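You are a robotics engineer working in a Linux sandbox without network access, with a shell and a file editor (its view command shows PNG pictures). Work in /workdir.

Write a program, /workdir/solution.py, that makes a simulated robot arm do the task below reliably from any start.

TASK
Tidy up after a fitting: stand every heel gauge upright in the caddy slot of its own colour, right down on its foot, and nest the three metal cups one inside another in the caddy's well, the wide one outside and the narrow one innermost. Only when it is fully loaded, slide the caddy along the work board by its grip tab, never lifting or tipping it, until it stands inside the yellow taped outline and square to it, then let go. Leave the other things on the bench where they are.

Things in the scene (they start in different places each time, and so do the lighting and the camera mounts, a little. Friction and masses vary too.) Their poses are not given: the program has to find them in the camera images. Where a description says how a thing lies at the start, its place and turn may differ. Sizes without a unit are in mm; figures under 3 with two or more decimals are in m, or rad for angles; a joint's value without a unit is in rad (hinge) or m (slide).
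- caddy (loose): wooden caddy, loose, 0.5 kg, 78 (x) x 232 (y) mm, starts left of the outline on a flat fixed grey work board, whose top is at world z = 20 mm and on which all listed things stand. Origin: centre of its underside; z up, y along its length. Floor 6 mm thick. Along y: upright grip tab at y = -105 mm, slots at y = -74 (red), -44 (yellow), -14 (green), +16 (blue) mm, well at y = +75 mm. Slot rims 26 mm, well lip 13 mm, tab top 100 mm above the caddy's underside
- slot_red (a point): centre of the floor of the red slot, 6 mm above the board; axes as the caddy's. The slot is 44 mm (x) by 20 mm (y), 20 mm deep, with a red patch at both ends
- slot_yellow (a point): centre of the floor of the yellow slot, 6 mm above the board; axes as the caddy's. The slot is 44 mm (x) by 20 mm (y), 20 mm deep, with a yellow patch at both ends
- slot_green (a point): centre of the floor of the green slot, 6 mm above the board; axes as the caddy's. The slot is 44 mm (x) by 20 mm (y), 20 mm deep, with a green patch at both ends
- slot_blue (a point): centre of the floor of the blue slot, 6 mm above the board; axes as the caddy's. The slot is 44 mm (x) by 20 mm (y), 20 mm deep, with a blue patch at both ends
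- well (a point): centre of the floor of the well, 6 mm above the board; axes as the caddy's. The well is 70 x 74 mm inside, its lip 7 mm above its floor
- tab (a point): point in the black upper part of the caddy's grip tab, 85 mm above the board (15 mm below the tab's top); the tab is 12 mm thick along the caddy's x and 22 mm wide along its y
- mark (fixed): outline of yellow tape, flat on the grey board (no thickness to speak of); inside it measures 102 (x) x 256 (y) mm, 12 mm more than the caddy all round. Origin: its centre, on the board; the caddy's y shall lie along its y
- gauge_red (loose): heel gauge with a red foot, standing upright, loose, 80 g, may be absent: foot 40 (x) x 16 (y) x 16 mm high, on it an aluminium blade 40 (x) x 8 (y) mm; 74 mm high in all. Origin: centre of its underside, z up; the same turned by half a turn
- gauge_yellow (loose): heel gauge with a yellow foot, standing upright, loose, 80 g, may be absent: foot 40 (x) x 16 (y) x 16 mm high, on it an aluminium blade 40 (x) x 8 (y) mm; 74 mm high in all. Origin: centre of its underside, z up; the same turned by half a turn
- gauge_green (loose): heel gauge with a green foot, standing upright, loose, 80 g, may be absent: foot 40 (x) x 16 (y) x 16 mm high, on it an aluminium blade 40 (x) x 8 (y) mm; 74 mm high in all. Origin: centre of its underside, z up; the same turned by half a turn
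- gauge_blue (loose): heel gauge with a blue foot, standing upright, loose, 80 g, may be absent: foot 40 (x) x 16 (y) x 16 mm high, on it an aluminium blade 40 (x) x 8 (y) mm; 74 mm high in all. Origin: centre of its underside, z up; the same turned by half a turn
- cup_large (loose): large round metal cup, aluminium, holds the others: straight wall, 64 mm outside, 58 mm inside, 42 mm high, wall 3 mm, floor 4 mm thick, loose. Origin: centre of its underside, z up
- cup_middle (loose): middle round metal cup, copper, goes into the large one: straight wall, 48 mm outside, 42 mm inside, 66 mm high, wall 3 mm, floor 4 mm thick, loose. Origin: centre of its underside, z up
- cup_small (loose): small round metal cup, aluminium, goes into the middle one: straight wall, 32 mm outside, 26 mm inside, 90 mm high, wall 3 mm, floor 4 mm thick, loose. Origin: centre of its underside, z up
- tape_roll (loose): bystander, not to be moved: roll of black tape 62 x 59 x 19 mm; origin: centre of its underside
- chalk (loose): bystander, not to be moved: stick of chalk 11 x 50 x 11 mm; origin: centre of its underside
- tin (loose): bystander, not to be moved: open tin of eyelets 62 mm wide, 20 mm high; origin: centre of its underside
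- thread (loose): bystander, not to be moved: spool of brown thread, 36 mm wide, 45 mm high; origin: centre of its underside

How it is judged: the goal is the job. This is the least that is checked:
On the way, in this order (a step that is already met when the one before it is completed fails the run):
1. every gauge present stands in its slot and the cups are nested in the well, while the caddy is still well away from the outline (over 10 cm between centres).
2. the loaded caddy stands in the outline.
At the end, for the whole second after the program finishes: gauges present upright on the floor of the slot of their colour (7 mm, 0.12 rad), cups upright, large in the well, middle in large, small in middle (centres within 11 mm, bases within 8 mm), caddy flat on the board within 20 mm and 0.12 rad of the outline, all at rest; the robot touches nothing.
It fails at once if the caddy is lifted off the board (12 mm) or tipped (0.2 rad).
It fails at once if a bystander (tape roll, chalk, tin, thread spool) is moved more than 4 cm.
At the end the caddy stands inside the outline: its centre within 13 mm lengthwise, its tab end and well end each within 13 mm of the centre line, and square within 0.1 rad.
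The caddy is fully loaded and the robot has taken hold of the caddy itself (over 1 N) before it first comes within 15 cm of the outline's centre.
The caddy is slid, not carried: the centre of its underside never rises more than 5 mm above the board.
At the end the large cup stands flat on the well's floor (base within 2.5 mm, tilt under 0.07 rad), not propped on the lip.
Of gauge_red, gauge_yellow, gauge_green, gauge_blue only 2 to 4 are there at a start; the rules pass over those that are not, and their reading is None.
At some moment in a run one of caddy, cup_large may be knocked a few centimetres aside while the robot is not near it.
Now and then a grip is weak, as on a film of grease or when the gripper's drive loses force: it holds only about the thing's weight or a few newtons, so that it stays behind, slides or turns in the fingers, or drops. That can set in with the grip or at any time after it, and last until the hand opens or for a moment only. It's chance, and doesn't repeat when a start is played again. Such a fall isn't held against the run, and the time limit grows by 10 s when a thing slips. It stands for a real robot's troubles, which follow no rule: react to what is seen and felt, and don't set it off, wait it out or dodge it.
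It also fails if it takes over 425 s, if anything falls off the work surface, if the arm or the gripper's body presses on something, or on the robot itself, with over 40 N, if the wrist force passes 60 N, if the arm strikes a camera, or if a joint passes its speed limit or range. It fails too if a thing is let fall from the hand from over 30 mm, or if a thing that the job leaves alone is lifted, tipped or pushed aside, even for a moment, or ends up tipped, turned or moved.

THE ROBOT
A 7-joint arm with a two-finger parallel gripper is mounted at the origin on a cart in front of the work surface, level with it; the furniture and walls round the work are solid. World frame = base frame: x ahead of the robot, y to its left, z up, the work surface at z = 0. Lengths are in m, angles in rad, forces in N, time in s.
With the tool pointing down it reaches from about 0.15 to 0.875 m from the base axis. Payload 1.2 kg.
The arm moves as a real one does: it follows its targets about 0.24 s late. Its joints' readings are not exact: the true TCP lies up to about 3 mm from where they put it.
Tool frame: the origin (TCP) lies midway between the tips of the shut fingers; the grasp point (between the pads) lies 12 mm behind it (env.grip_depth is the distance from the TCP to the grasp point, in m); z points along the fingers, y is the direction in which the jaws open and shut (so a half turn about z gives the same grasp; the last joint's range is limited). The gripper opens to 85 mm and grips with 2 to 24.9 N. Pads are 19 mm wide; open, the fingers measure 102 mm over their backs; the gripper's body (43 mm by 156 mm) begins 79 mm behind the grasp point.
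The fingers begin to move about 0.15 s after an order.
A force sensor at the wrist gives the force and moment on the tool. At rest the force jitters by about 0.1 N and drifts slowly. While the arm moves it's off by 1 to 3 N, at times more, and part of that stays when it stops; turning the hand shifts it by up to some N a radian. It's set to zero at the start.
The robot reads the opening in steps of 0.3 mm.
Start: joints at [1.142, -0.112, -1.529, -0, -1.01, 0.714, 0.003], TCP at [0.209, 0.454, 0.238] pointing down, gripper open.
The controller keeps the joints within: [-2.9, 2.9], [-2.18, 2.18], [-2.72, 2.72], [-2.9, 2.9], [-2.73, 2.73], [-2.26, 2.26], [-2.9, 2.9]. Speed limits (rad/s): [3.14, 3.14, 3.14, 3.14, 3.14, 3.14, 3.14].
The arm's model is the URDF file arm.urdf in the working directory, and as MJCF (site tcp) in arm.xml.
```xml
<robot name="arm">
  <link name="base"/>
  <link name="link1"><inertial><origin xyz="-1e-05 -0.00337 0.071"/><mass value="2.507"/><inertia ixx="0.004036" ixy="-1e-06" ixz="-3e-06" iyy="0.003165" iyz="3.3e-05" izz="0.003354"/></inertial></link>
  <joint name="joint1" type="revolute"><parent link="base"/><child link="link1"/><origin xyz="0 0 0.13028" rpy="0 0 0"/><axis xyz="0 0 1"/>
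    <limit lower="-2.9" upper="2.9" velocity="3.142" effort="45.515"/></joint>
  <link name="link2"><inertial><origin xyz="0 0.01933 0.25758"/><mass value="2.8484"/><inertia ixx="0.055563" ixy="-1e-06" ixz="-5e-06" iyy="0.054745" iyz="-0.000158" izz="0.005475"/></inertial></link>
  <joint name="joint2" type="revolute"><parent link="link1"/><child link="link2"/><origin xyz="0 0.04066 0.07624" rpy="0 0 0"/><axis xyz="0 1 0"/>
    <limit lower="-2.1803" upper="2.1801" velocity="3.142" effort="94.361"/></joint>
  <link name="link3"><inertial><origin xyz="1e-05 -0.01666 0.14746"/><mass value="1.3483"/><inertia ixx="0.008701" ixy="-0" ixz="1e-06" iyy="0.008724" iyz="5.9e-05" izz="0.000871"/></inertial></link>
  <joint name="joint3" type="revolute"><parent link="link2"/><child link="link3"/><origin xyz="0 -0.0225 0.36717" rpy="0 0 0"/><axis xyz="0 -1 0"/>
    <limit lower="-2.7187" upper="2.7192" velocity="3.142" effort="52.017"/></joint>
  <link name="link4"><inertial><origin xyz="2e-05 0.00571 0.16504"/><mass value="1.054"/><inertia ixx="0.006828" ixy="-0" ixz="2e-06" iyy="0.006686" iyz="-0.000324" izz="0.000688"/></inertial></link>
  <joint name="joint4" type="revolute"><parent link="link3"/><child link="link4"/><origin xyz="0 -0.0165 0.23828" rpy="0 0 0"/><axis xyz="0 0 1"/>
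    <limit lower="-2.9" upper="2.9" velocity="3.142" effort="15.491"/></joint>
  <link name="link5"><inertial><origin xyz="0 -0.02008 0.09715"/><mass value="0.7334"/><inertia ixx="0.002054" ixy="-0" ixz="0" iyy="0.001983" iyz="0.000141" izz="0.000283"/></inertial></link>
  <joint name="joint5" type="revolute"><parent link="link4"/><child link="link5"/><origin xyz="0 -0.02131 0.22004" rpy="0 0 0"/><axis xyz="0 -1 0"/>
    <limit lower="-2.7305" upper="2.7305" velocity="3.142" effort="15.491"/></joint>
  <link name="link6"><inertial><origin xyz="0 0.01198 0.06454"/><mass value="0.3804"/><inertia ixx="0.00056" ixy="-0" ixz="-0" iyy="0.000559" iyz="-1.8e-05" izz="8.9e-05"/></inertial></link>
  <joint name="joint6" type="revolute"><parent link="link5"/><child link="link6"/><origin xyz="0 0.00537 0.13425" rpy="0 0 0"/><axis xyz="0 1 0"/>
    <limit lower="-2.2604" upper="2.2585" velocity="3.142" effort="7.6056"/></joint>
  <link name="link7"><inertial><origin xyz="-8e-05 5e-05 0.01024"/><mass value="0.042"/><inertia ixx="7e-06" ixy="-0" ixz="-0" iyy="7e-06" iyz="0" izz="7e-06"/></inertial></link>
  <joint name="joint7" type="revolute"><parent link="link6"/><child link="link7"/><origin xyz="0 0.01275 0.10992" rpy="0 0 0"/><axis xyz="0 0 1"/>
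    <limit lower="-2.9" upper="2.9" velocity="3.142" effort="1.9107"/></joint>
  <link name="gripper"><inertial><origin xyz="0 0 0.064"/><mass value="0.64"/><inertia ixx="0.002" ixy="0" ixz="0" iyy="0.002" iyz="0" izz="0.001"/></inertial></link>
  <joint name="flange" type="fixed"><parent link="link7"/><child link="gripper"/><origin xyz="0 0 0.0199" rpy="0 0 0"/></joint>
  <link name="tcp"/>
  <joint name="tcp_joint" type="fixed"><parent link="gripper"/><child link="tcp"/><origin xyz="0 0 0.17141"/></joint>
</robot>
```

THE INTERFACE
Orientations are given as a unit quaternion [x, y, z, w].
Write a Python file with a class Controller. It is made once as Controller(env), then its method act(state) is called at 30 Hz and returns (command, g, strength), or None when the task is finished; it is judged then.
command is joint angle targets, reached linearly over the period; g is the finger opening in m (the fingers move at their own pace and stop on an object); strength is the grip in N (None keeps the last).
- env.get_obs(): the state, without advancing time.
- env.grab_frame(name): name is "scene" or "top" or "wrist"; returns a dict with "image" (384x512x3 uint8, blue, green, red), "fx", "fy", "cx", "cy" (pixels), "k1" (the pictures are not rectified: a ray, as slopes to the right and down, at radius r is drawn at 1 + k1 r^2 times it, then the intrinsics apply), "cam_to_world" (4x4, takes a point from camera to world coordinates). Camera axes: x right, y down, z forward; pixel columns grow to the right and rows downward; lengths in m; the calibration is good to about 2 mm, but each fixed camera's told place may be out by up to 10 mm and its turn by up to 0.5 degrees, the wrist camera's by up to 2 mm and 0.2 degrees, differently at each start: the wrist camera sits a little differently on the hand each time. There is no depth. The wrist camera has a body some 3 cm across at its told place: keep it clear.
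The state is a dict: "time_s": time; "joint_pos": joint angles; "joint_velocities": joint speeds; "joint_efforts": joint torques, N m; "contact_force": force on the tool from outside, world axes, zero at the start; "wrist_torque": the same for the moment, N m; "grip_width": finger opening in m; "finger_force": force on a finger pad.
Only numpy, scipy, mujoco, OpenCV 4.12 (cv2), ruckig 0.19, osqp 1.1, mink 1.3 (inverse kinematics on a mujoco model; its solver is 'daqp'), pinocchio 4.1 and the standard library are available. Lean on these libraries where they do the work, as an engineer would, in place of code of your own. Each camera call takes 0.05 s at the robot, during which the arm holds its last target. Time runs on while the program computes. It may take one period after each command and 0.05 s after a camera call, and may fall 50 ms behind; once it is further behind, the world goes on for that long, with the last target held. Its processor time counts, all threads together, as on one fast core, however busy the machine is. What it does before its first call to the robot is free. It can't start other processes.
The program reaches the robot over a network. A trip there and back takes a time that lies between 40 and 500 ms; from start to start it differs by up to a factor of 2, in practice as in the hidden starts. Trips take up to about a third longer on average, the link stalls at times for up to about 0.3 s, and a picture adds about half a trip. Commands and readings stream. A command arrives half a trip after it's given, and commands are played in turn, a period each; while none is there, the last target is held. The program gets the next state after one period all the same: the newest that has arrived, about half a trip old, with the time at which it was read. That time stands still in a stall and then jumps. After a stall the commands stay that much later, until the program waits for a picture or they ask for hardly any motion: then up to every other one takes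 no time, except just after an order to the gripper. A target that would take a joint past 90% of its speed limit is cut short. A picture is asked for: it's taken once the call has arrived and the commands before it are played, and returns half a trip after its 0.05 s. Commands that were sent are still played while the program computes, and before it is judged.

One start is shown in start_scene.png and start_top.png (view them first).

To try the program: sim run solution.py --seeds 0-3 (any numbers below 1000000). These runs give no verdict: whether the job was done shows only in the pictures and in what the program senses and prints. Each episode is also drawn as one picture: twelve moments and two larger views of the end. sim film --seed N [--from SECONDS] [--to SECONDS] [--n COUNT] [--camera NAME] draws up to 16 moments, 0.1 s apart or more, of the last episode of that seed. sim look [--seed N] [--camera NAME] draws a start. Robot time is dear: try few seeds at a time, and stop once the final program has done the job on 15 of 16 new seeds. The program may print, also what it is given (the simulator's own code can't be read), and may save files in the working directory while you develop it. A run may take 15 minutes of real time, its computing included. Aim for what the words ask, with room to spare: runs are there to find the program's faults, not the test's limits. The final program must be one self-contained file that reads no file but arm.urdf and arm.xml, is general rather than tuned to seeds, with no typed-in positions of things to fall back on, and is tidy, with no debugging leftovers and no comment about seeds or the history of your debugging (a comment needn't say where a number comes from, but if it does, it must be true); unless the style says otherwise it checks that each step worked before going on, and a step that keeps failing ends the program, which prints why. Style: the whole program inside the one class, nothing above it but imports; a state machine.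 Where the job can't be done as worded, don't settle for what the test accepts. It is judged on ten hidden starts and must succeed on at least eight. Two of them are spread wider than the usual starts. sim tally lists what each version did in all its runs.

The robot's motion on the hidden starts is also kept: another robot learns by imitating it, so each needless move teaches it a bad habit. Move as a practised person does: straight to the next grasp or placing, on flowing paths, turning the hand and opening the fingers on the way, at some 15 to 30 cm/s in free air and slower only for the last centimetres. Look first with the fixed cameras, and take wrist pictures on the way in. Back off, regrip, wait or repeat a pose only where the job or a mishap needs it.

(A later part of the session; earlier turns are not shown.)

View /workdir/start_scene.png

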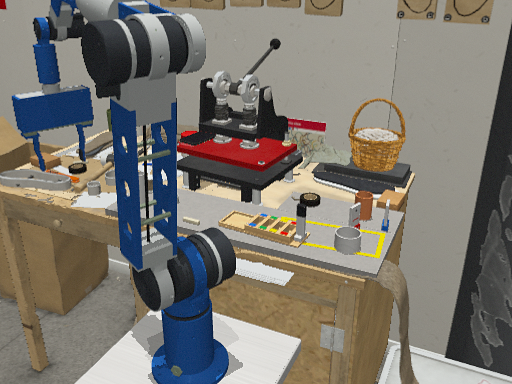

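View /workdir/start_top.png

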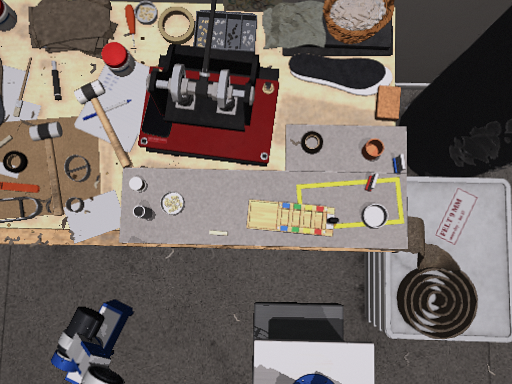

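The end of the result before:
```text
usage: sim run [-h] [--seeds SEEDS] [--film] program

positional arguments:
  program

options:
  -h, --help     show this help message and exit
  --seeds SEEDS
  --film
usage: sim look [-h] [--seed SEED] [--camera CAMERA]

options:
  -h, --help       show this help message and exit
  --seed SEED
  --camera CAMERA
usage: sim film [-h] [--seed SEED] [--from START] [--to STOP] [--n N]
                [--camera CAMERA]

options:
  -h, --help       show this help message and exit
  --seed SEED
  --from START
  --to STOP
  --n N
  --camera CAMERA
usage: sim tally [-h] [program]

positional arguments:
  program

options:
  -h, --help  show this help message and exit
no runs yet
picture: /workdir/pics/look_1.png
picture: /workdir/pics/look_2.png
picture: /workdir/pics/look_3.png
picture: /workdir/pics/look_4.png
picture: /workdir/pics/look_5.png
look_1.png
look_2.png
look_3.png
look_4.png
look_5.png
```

```bash
cd /workdir; python -c "
import cv2
for i in range(1,6): print(cv2.imread(f'pics/look_{i}.png').shape)
a=cv2.imread('start_top.png'); cv2.imwrite('/tmp/a.png',cv2.resize(a[110:260,110:420],None,fx=5,fy=5,interpolation=cv2.INTER_CUBIC))
a=cv2.imread('start_scene.png'); cv2.imwrite('/tmp/b.png',cv2.resize(a[150:290,100:420],None,fx=5,fy=5,interpolation=cv2.INTER_CUBIC))
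"
```

View /tmp/a.png

View /tmp/b.png

View /workdir/pics/look_2.png

View /workdir/pics/look_5.png

```text
(384, 512, 3)
(384, 512, 3)
(384, 512, 3)
(384, 512, 3)
(384, 512, 3)
```

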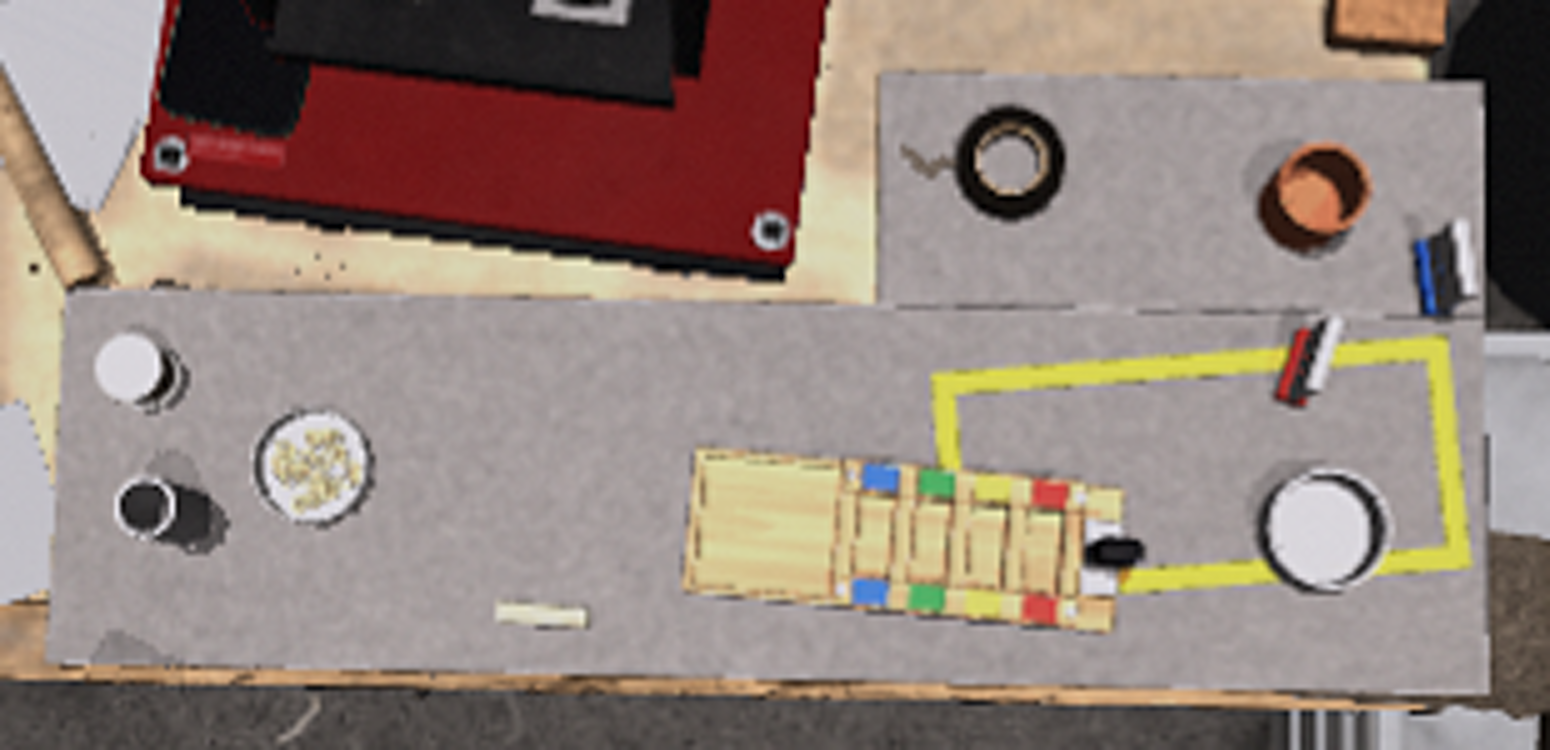

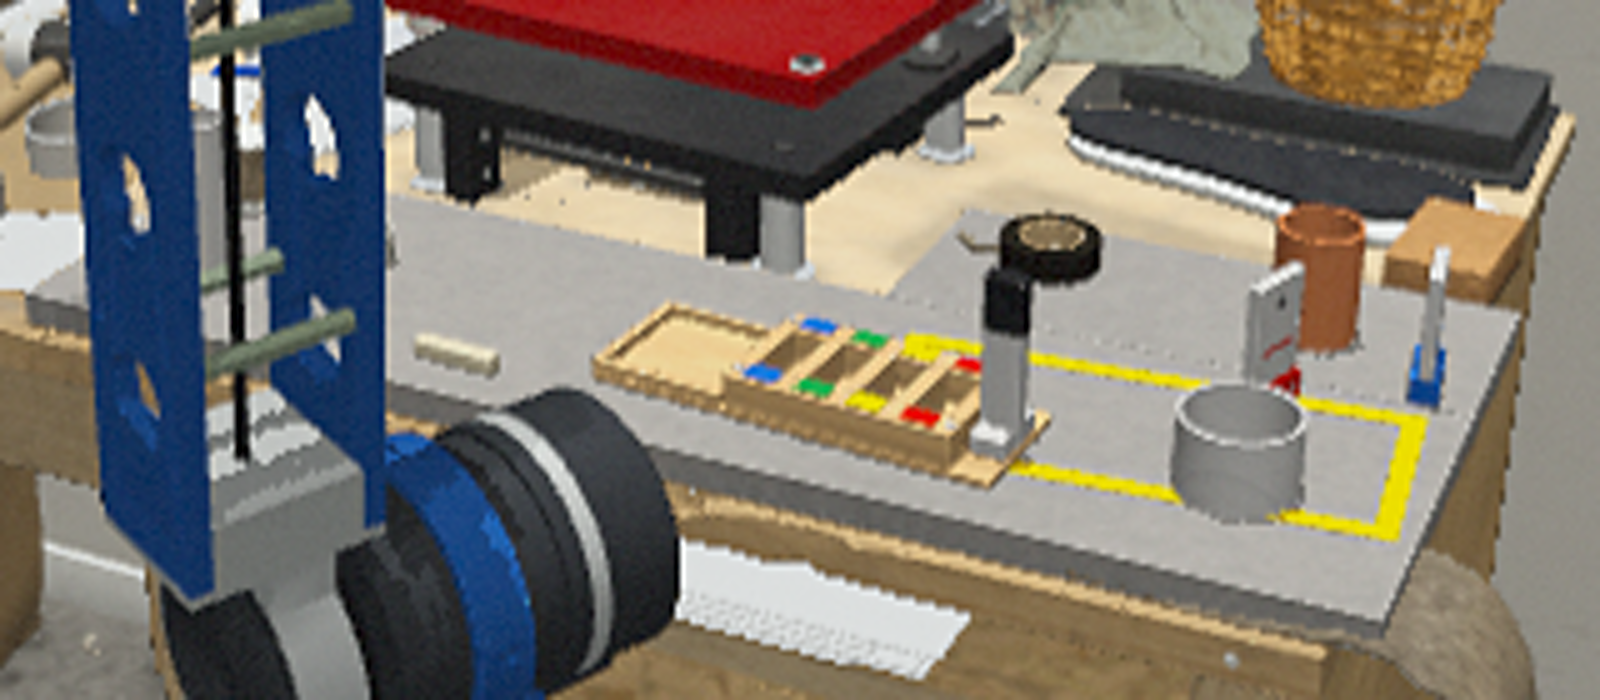

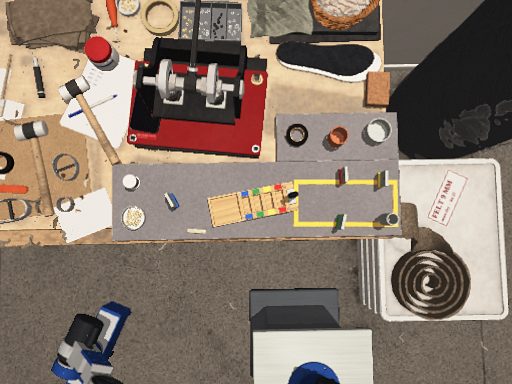

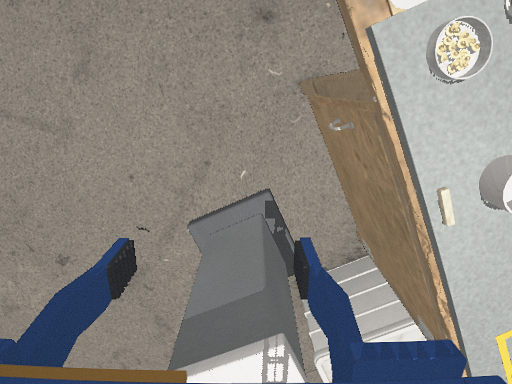

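```bash
cd /workdir; mkdir -p looks; for s in $(seq 0 23); do for c in top scene; do p=$(sim look --seed $s --camera $c | awk '{print $2}'); mv $p looks/${c}_$s.png; done; done; python -c "
import cv2, numpy as np
for k in range(2):
  ims=[cv2.resize(cv2.imread(f'looks/top_{s}.png')[100:265,95:425],None,fx=2,fy=2,interpolation=cv2.INTER_CUBIC) for s in range(k*12,k*12+12)]
  cv2.imwrite(f'/tmp/m{k}.png',np.vstack([np.hstack(ims[i:i+3]) for i in range(0,12,3)]))
ims=[cv2.resize(cv2.imread(f'looks/scene_{s}.png')[135:300,95:425],None,fx=2,fy=2,interpolation=cv2.INTER_CUBIC) for s in range(12)]
cv2.imwrite(f'/tmp/m2.png',np.vstack([np.hstack(ims[i:i+3]) for i in range(0,12,3)]))
"
```

View /tmp/m0.png

View /tmp/m1.png

View /tmp/m2.png

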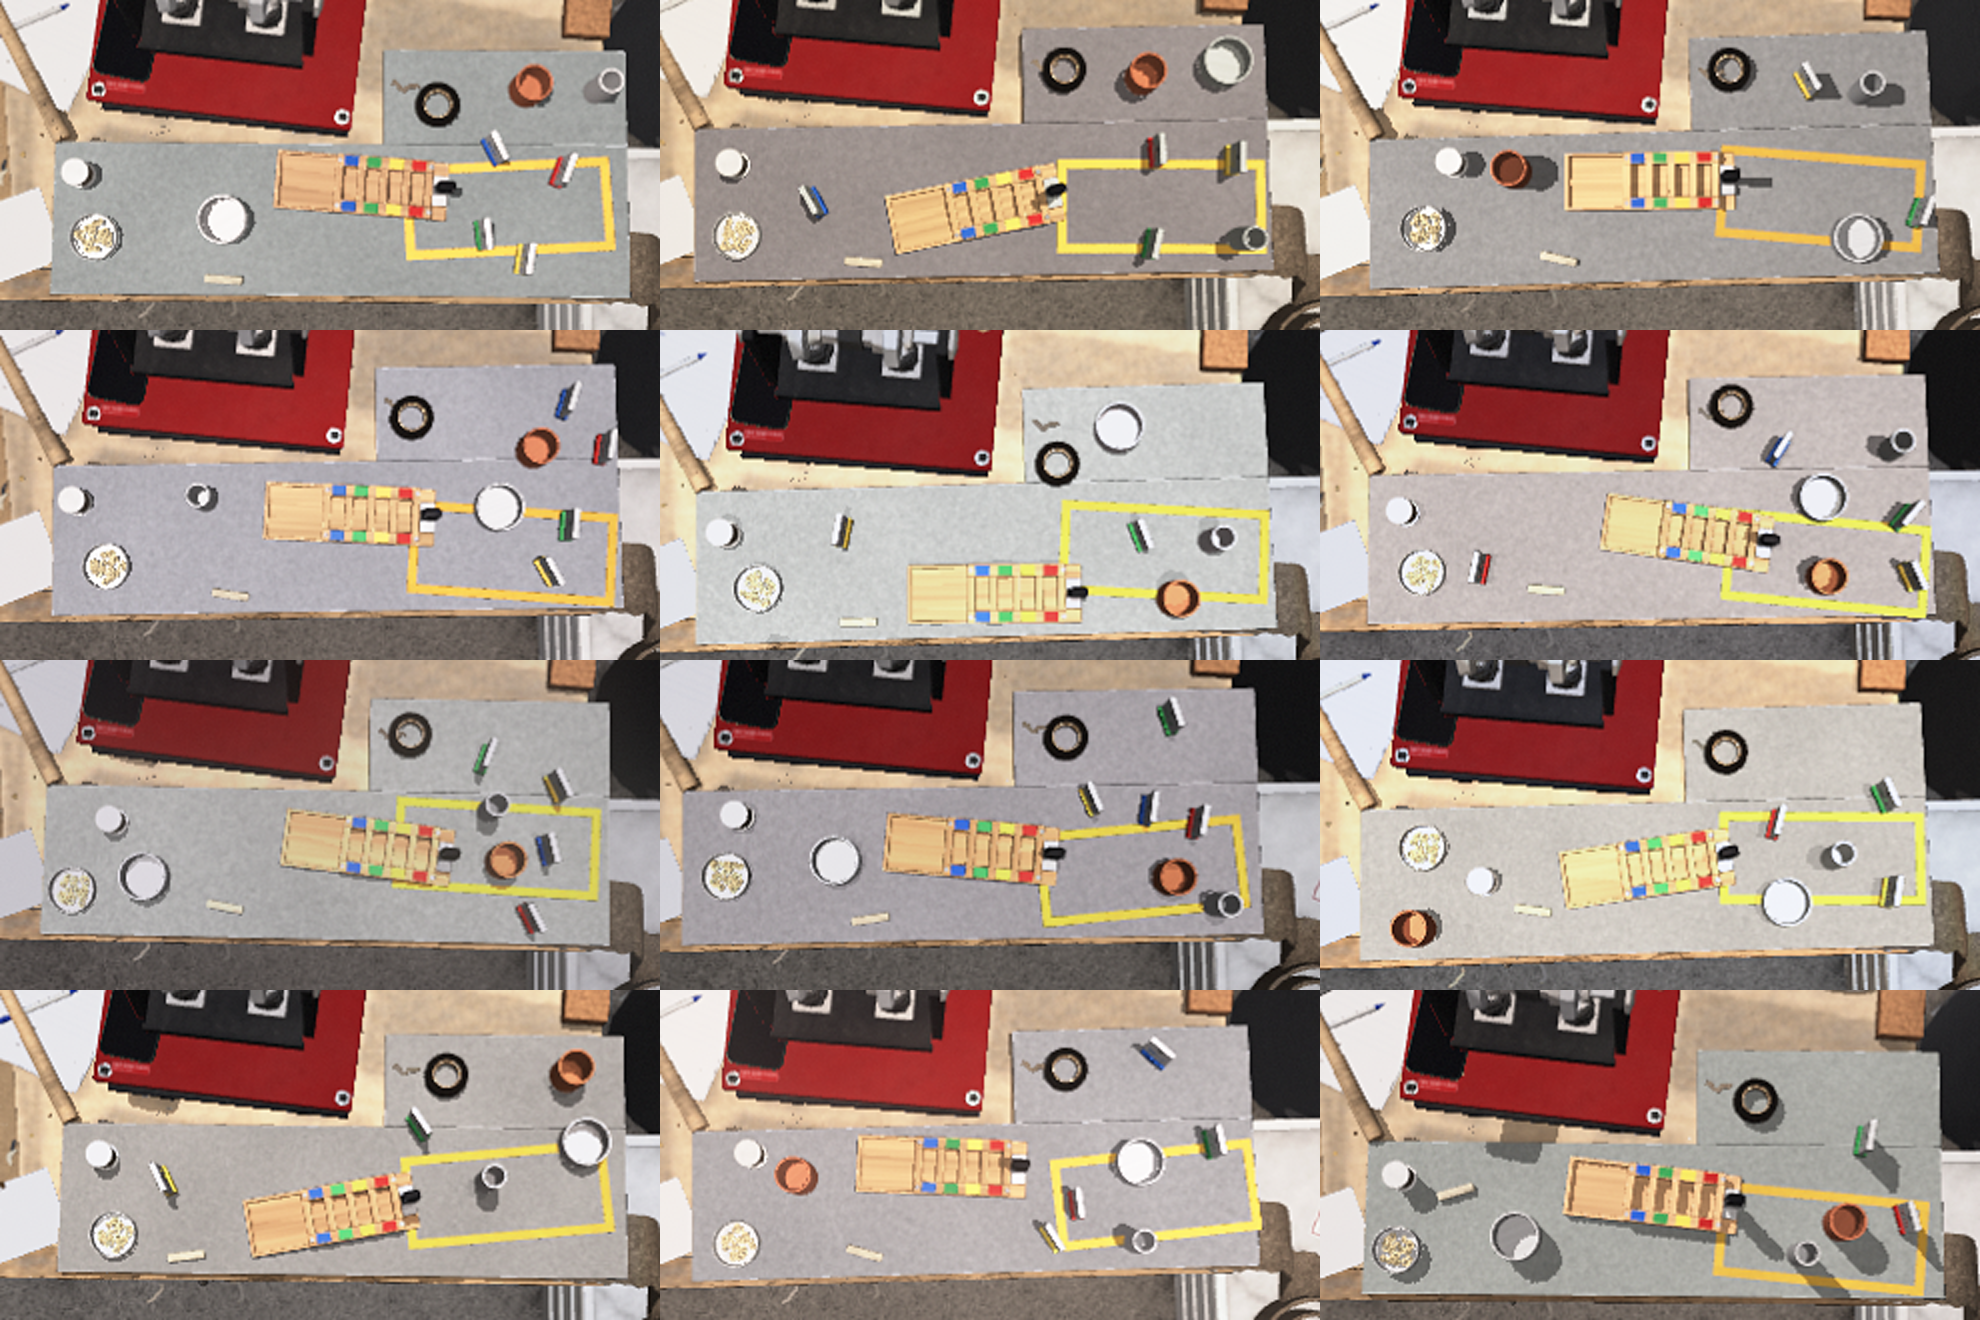

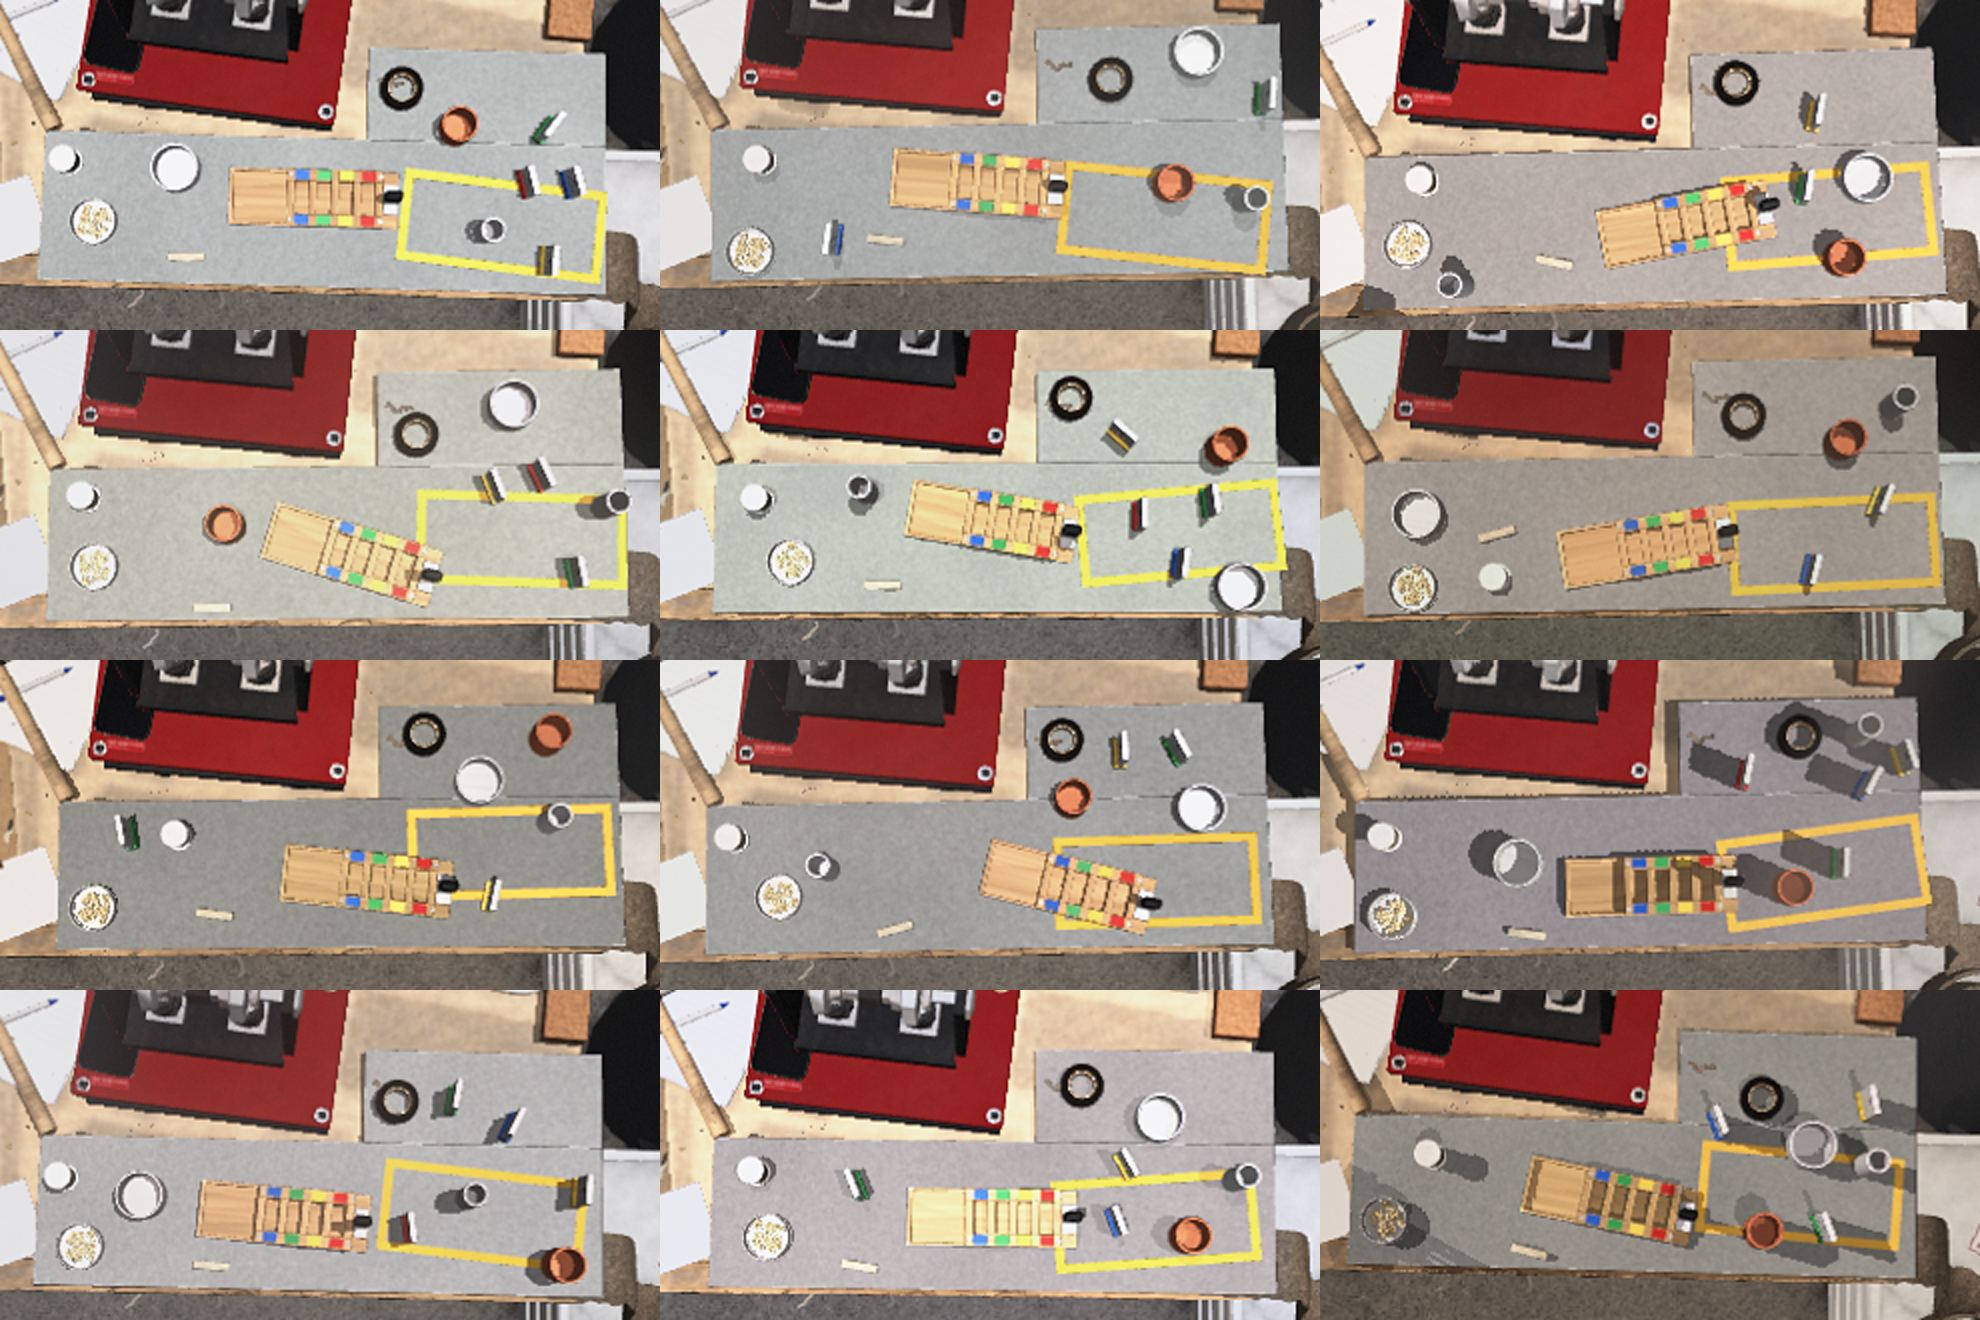

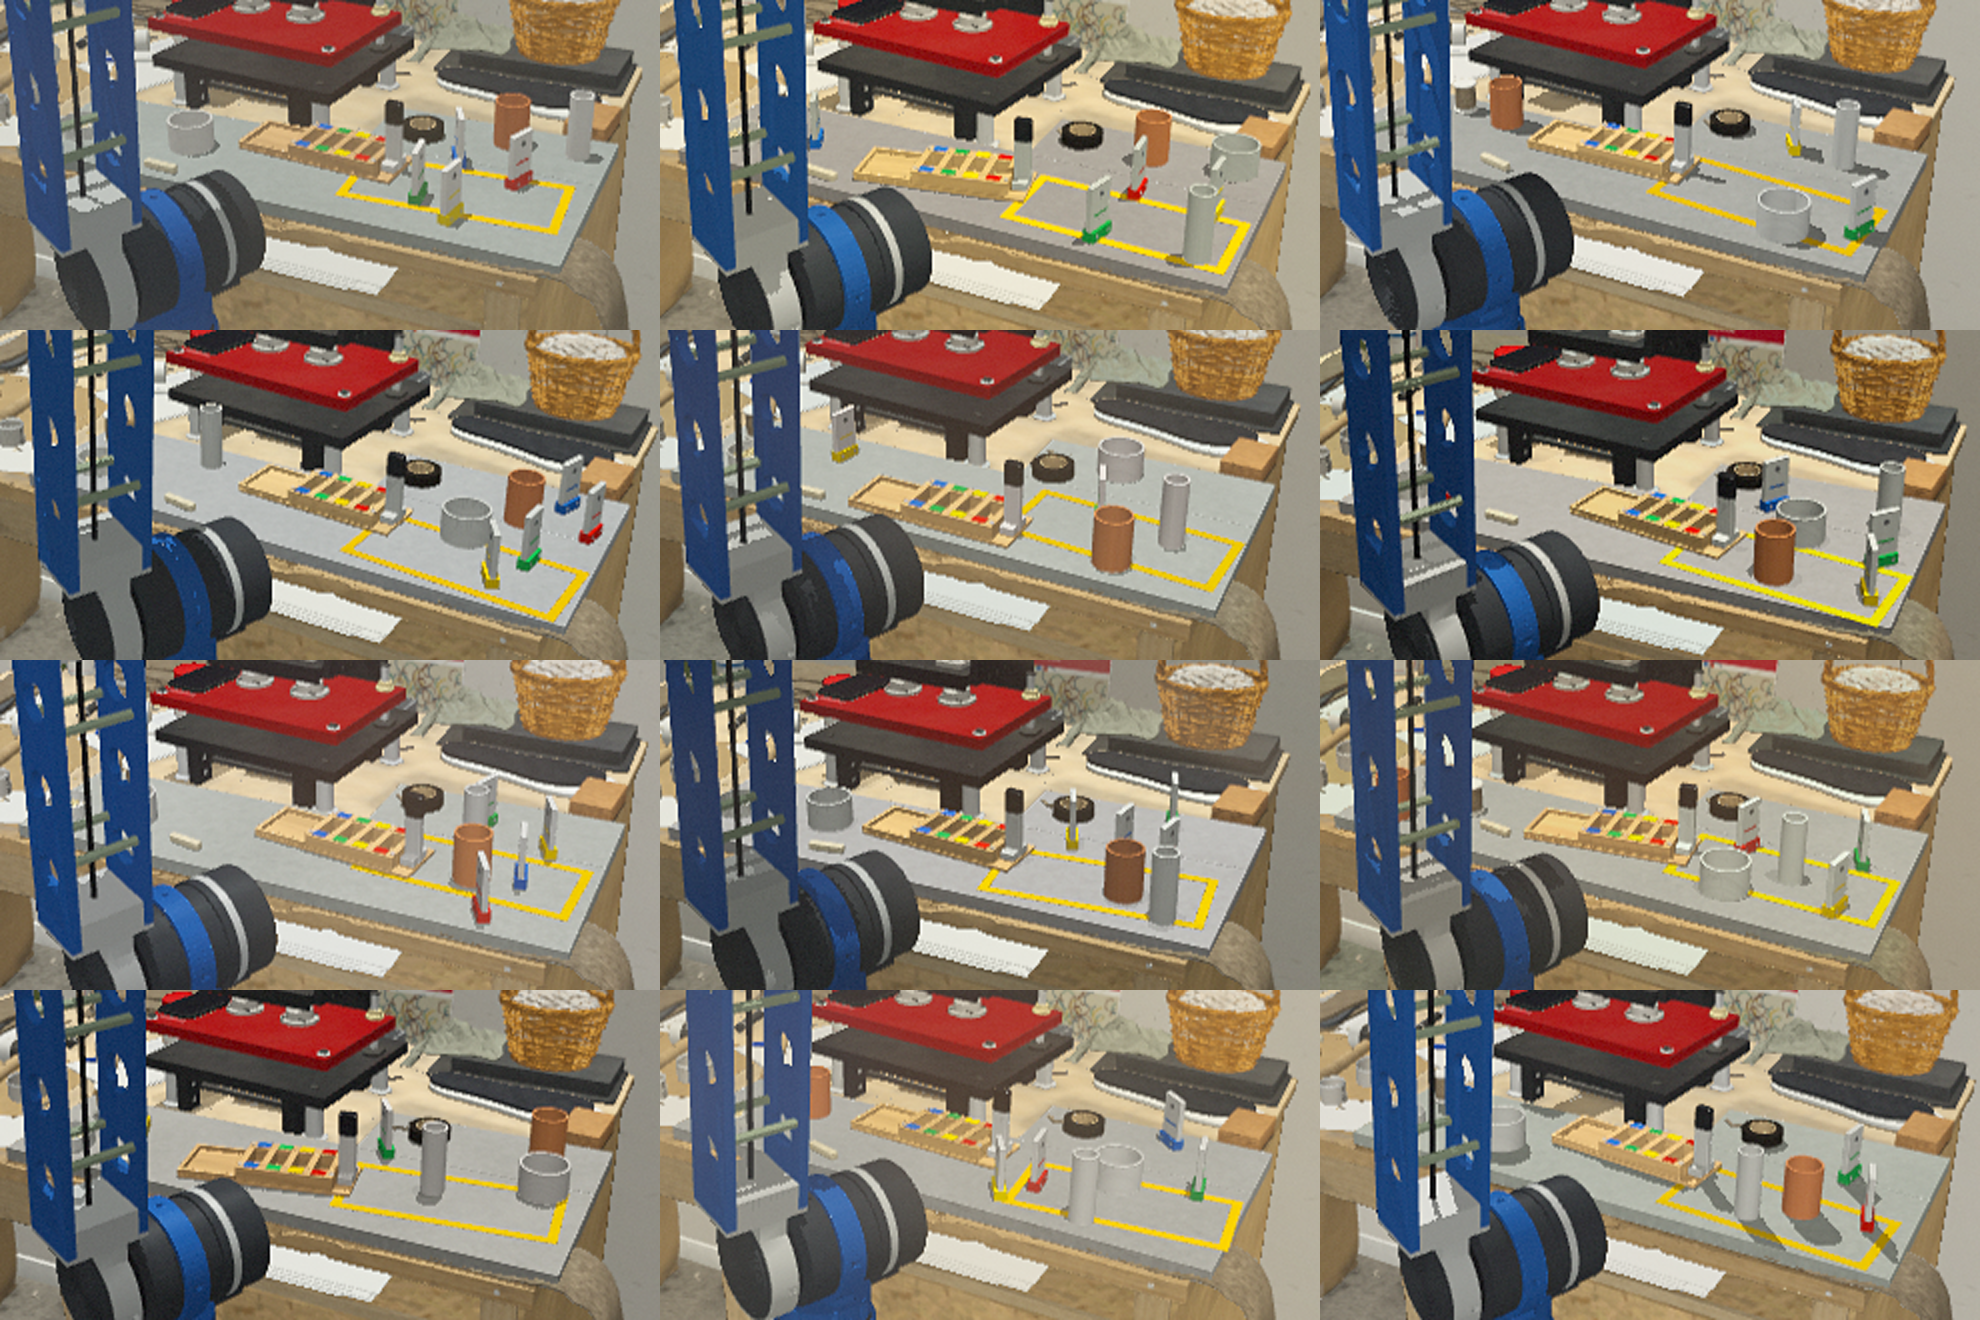

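```bash
cd /workdir; mkdir -p dev data; cat > dev/probe0.py <<'E'
import numpy as np, pickle, time, os, mujoco
class Controller:
    def __init__(s, env):
        s.env=env; s.n=0
        print([a for a in dir(env) if not a.startswith('_')], os.getcwd())
    def act(s, st):
        np.set_printoptions(precision=4, suppress=True)
        if s.n==0:
            print(st); s.q=np.array(st['joint_pos']); out={}
            for c in ('top','scene','wrist'):
                f=s.env.grab_frame(c); out[c]=f
                print(c,{k:v for k,v in f.items() if k!='image'}, s.env.get_obs()['time_s'])
            out['q']=s.q
            pickle.dump(out,open(f'data/p0_{int(time.time()*1000)}.pkl','wb'))
        s.n+=1
        print(s.n, st['time_s'], st['contact_force'])
        if s.n>5: return None
        return s.q,0.085,None
E
time sim run dev/probe0.py --seeds 0; ls data pics
python - <<'E'
import mujoco,numpy as np,pickle,glob
np.set_printoptions(precision=4,suppress=True)
o=pickle.load(open(glob.glob('/workdir/data/p0*')[0],'rb'))
m=mujoco.MjModel.from_xml_path('/workdir/arm.xml');d=mujoco.MjData(m);d.qpos[:]=o['q'];mujoco.mj_forward(m,d)
T=np.eye(4);T[:3,:3]=d.site_xmat[0].reshape(3,3);T[:3,3]=d.site_xpos[0];print(T);print(np.linalg.inv(T)@np.array(o['wrist']['cam_to_world']));print(d.xpos)
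E
```

```text
seed 0: ran (2.69 s)
  peaks (forces smoothed over 0.04 s; joint_speed as a share of its limit): {'wrist_N': 0.25, 'joint_speed': 0.01}
  printed:
    ['MotionError', 'get_obs', 'grab_frame', 'grip_depth'] /workdir
    {'time_s': 0.0, 'joint_pos': array([ 1.1417, -0.1078, -1.5338,  0.0029, -1.0156,  0.7111,  0.0034]), 'joint_velocities': array([-0.003 ,  0.001 , -0.0045,  0.0006,  0.0036,  0.0122, -0.0007]), 'joint_efforts': array([ -0.0061, -12.8959,  15.2707,  -0.2641,   1.2729,   0.0232,
             0.0058]), 'contact_force': array([0., 0., 0.]), 'wrist_torque': array([-0.0027, -0.0017, -0.004 ]), 'finger_force': 0.0, 'grip_width': 0.084537}
    top {'fx': 513.9177168702413, 'fy': 513.9177168702413, 'cx': 261.7652051075362, 'cy': 184.2134341607623, 'k1': 0.03932709414635242, 'cam_to_world': array([[-0.0002, -0.9952,  0.0976,  0.439 ],
           [-1.    ,  0.    , -0.0014,  0.154 ],
           [ 0.0014, -0.0976, -0.9952,  1.4089],
           [ 0.    ,  0.    ,  0.    ,  1.    ]])} 0.275
    scene {'fx': 514.1009990791846, 'fy': 514.1009990791846, 'cx': 252.52049840865726, 'cy': 187.24900032655478, 'k1': 0.007345492421064083, 'cam_to_world': array([[ 0.4313, -0.3794,  0.8185, -0.5893],
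           [-0.9016, -0.1482,  0.4064, -0.4445],
           [-0.0329, -0.9133, -0.406 ,  0.6581],
           [ 0.    ,  0.    ,  0.    ,  1.    ]])} 0.6333
    wrist {'fx': 316.4306241563839, 'fy': 316.4306241563839, 'cx': 251.5310161994217, 'cy': 190.03367865682281, 'k1': -0.05461904546821235, 'cam_to_world': array([[ 0.9085, -0.3968, -0.1314,  0.2602],
           [-0.418 , -0.8644, -0.2794,  0.519 ],
           [-0.0027,  0.3087, -0.9511,  0.3857],
           [ 0.    ,  0.    ,  0.    ,  1.    ]])} 0.9917
    1 0.0 [0. 0. 0.]
    2 1.0333 [-0.065  -0.2907  0.1013]
    3 1.0667 [-0.1308 -0.2396  0.0373]
    4 1.0917 [-0.0742 -0.2476  0.0499]
    5 1.1417 [-0.084  -0.3308 -0.0399]
    6 1.1583 [-0.122  -0.477  -0.0706]
seed 0 drawn, picture: /workdir/pics/film_1_0.png
1 run
data:
p0_1799225932520.pkl

pics:
film_1_0.png
look_1.png
look_2.png
look_3.png
look_4.png
look_5.png
[[-0.4187 -0.9081 -0.0072  0.2072]
 [-0.9081  0.4187 -0.0089  0.452 ]
 [ 0.011   0.0028 -0.9999  0.2338]
 [ 0.      0.      0.      1.    ]]
[[-0.0008  0.9545  0.2982 -0.0814]
 [-1.     -0.0008 -0.0003 -0.0196]
 [-0.     -0.2982  0.9545 -0.1529]
 [ 0.      0.      0.      1.    ]]
[[ 0.      0.      0.    ]
 [ 0.      0.      0.1303]
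 [-0.037   0.0169  0.2065]
 [-0.033  -0.0284  0.5716]
 [ 0.0801  0.1792  0.606 ]
 [ 0.1901  0.3683  0.6377]
 [ 0.2209  0.4493  0.535 ]
 [ 0.2085  0.4537  0.4251]
 [ 0.2084  0.4535  0.4052]]

real	0m8.927s
user	0m0.038s
sys	0m0.000s
```

```bash
cd /workdir; cat > dev/u.py <<'E'
import numpy as np, cv2, pickle, glob
np.set_printoptions(precision=4,suppress=True,linewidth=160)
def proj(f,P):
    T=np.array(f['cam_to_world']); c=(np.asarray(P,float)-T[:3,3])@T[:3,:3]
    s=c[...,:2]/c[...,2:]; s=s*(1+f['k1']*(s**2).sum(-1,keepdims=True))
    return s*[f['fx'],f['fy']]+[f['cx'],f['cy']]
def ray(f,uv):
    T=np.array(f['cam_to_world']); d=(np.array(uv,float)-[f['cx'],f['cy']])/[f['fx'],f['fy']]; s=d.copy()
    for _ in range(8): s=d/(1+f['k1']*(s**2).sum())
    v=T[:3,:3]@np.r_[s,1]; return T[:3,3],v/np.linalg.norm(v)
def onz(f,uv,z):
    o,v=ray(f,uv); return o+v*(z-o[2])/v[2]
def tri(*obs):
    A=np.zeros((3,3));b=np.zeros(3)
    for f,uv in obs:
        o,v=ray(f,uv);M=np.eye(3)-np.outer(v,v);A+=M;b+=M@o
    return np.linalg.solve(A,b)
def ortho(f,z,x0,x1,y0,y1,res):
    X,Y=np.meshgrid(np.arange(x1,x0,-res),np.arange(y1,y0,-res),indexing='ij')
    uv=proj(f,np.stack([X,Y,np.full_like(X,z)],-1)).astype(np.float32)
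    return cv2.remap(f['image'],uv,None,cv2.INTER_CUBIC)
E
python - <<'E'
import sys; sys.path.insert(0,'dev')
from u import *
o=pickle.load(open(glob.glob('data/p0*')[0],'rb'))
im=ortho(o['top'],0.02,0.2,0.9,-0.4,0.65,0.00065)
for x in np.arange(0.2,0.9,0.05):
    r=int((0.9-x)/0.00065); cv2.line(im,(0,r),(im.shape[1],r),(255,0,255),1); cv2.putText(im,'%.2f'%x,(0,r),0,0.5,(255,255,0),1)
for y in np.arange(-0.4,0.65,0.05):
    c=int((0.65-y)/0.00065); cv2.line(im,(c,0),(c,im.shape[0]),(255,0,255),1); cv2.putText(im,'%.2f'%y,(c,im.shape[0]-5),0,0.5,(255,255,0),1)
cv2.imwrite('/tmp/a.png',im)
cv2.imwrite('/tmp/b.png',cv2.resize(o['scene']['image'],None,fx=3,fy=3,interpolation=cv2.INTER_CUBIC))
E
python -c "
import os
for g in ('egl','osmesa'):
    import subprocess
    print(g,subprocess.run(['python','-c','import mujoco;m=mujoco.MjModel.from_xml_path(\"arm.xml\");r=mujoco.Renderer(m);print(1)'],env=dict(os.environ,MUJOCO_GL=g),capture_output=True,text=True).stderr[-150:])
"; pip list 2>/dev/null
```

View /tmp/a.png

View /tmp/b.png

```text
egl ATFORM.EGL.eglQueryString
                         ^^^^^^^^^^^^^^^^^^^^^^^^^^^^^^
AttributeError: 'NoneType' object has no attribute 'eglQueryString'

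osmesa cker( _p, _p.GL.glGetError )
                                        ^^^^^^^^^^^^^^^^
AttributeError: 'NoneType' object has no attribute 'glGetError'
```

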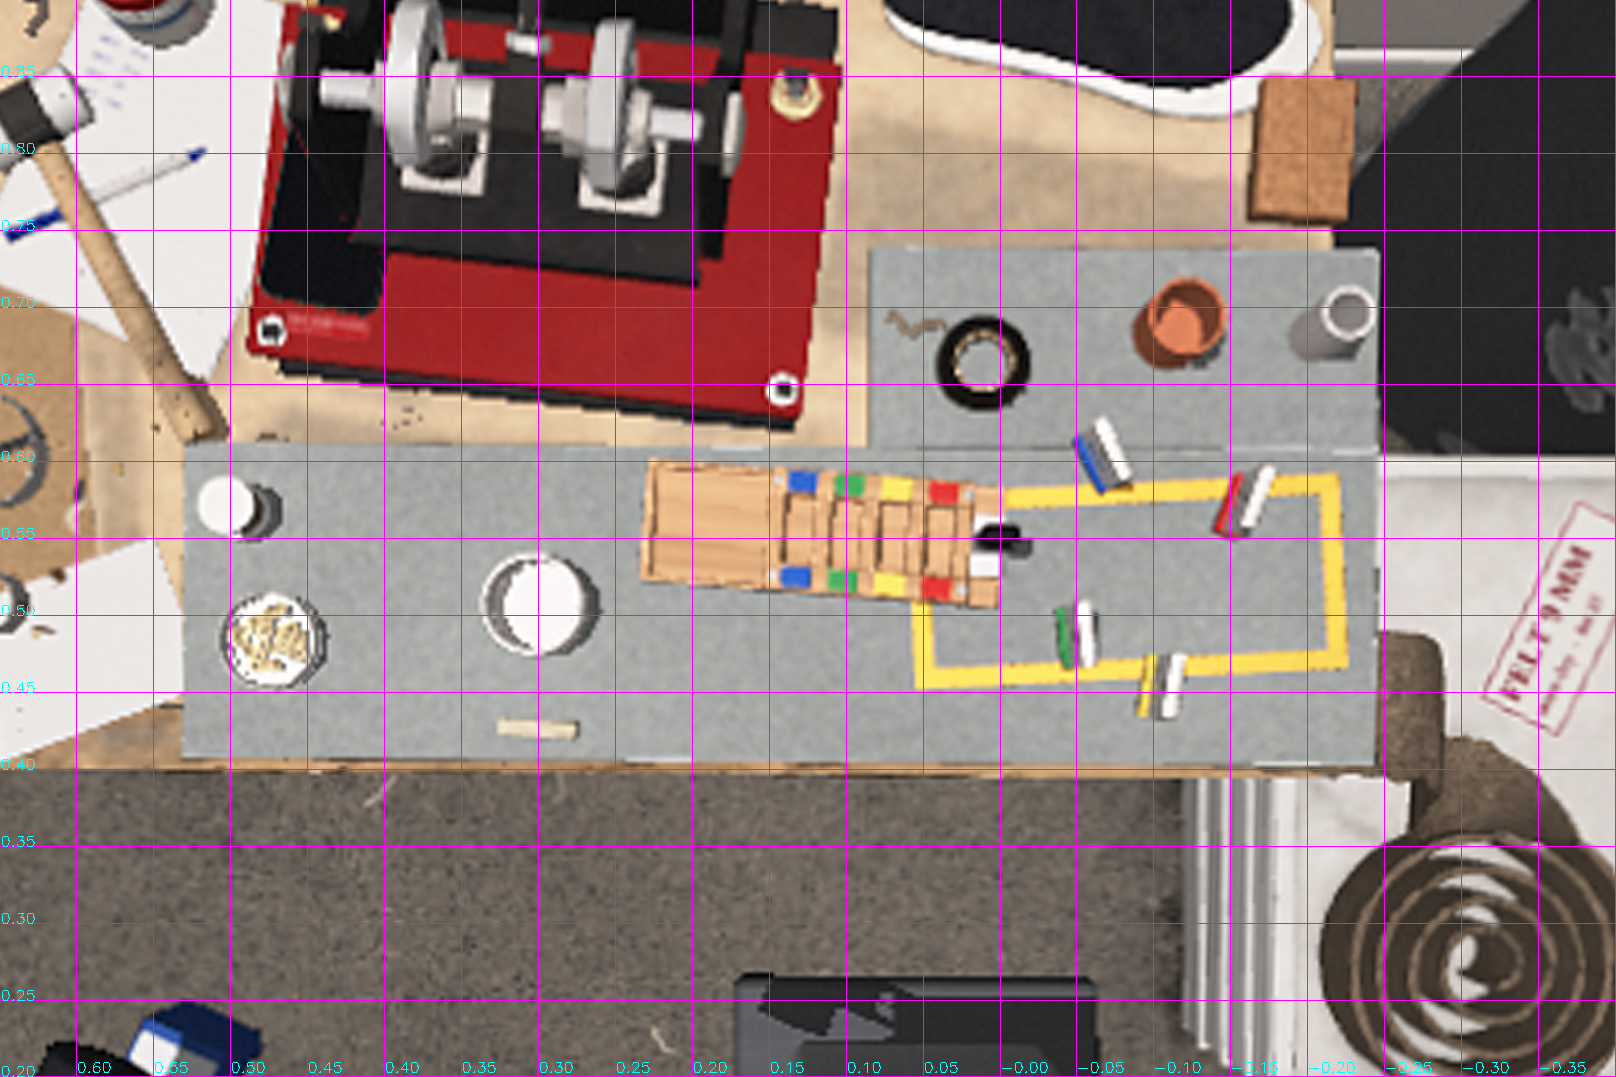

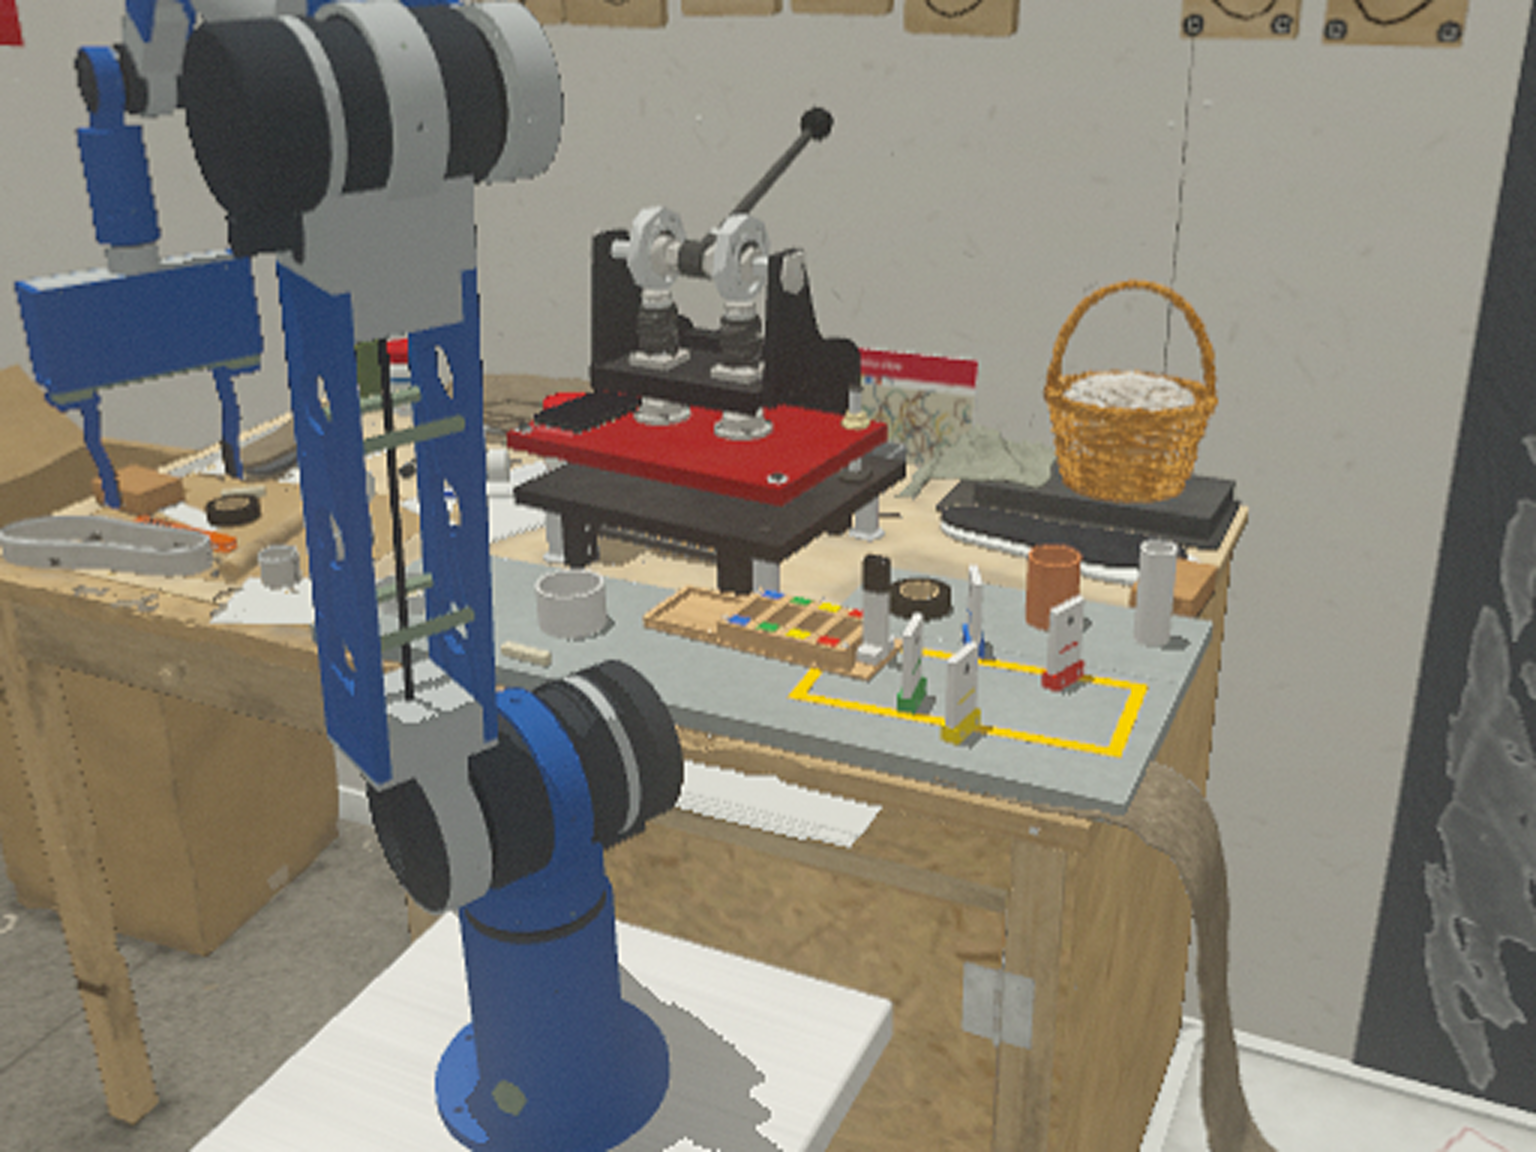

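```bash
cd /workdir; python - <<'E'
import sys; sys.path.insert(0,'dev')
from u import *
o=pickle.load(open(glob.glob('data/p0*')[0],'rb'))
T,S=o['top'],o['scene']
def t(c,r): return proj(T,[0.9-r*0.00065,0.65-c*0.00065,0.02])
for n,a,b in [('bolt',(782,388),(778,478)),('red near right',(800,420),(775,490)),('red near left',(250,345),(508,432)),('black near right',(700,285),(757,392)),('black near left',(355,240),(592,367)),('roller R top',(612,90),(742,215)),('roller L',(415,80),(657,207)),('side R',(735,130),(790,250)),('cork',(1250,220),(1135,590)),('board corner',(1378,765),(1125,806)),('board far',(1380,252),(1212,622)),('tape',(1347,667),(1122,757))]:
    print(n,tri((T,t(*a)),(S,(np.array(b)-1)/3)))
E
```

```text
bolt [0.6305 0.1405 0.1431]
red near right [0.6109 0.1319 0.1397]
red near left [0.6551 0.4576 0.1427]
black near right [0.6796 0.1856 0.2073]
black near left [0.7042 0.3821 0.2059]
roller R top [0.744  0.2253 0.3614]
roller L [0.7486 0.3215 0.3631]
side R [0.7308 0.1671 0.3345]
cork [ 0.7587 -0.168   0.0231]
board corner [ 0.403  -0.2485  0.0147]
board far [ 0.7377 -0.2497  0.0149]
tape [ 0.4675 -0.2293  0.0163]
```

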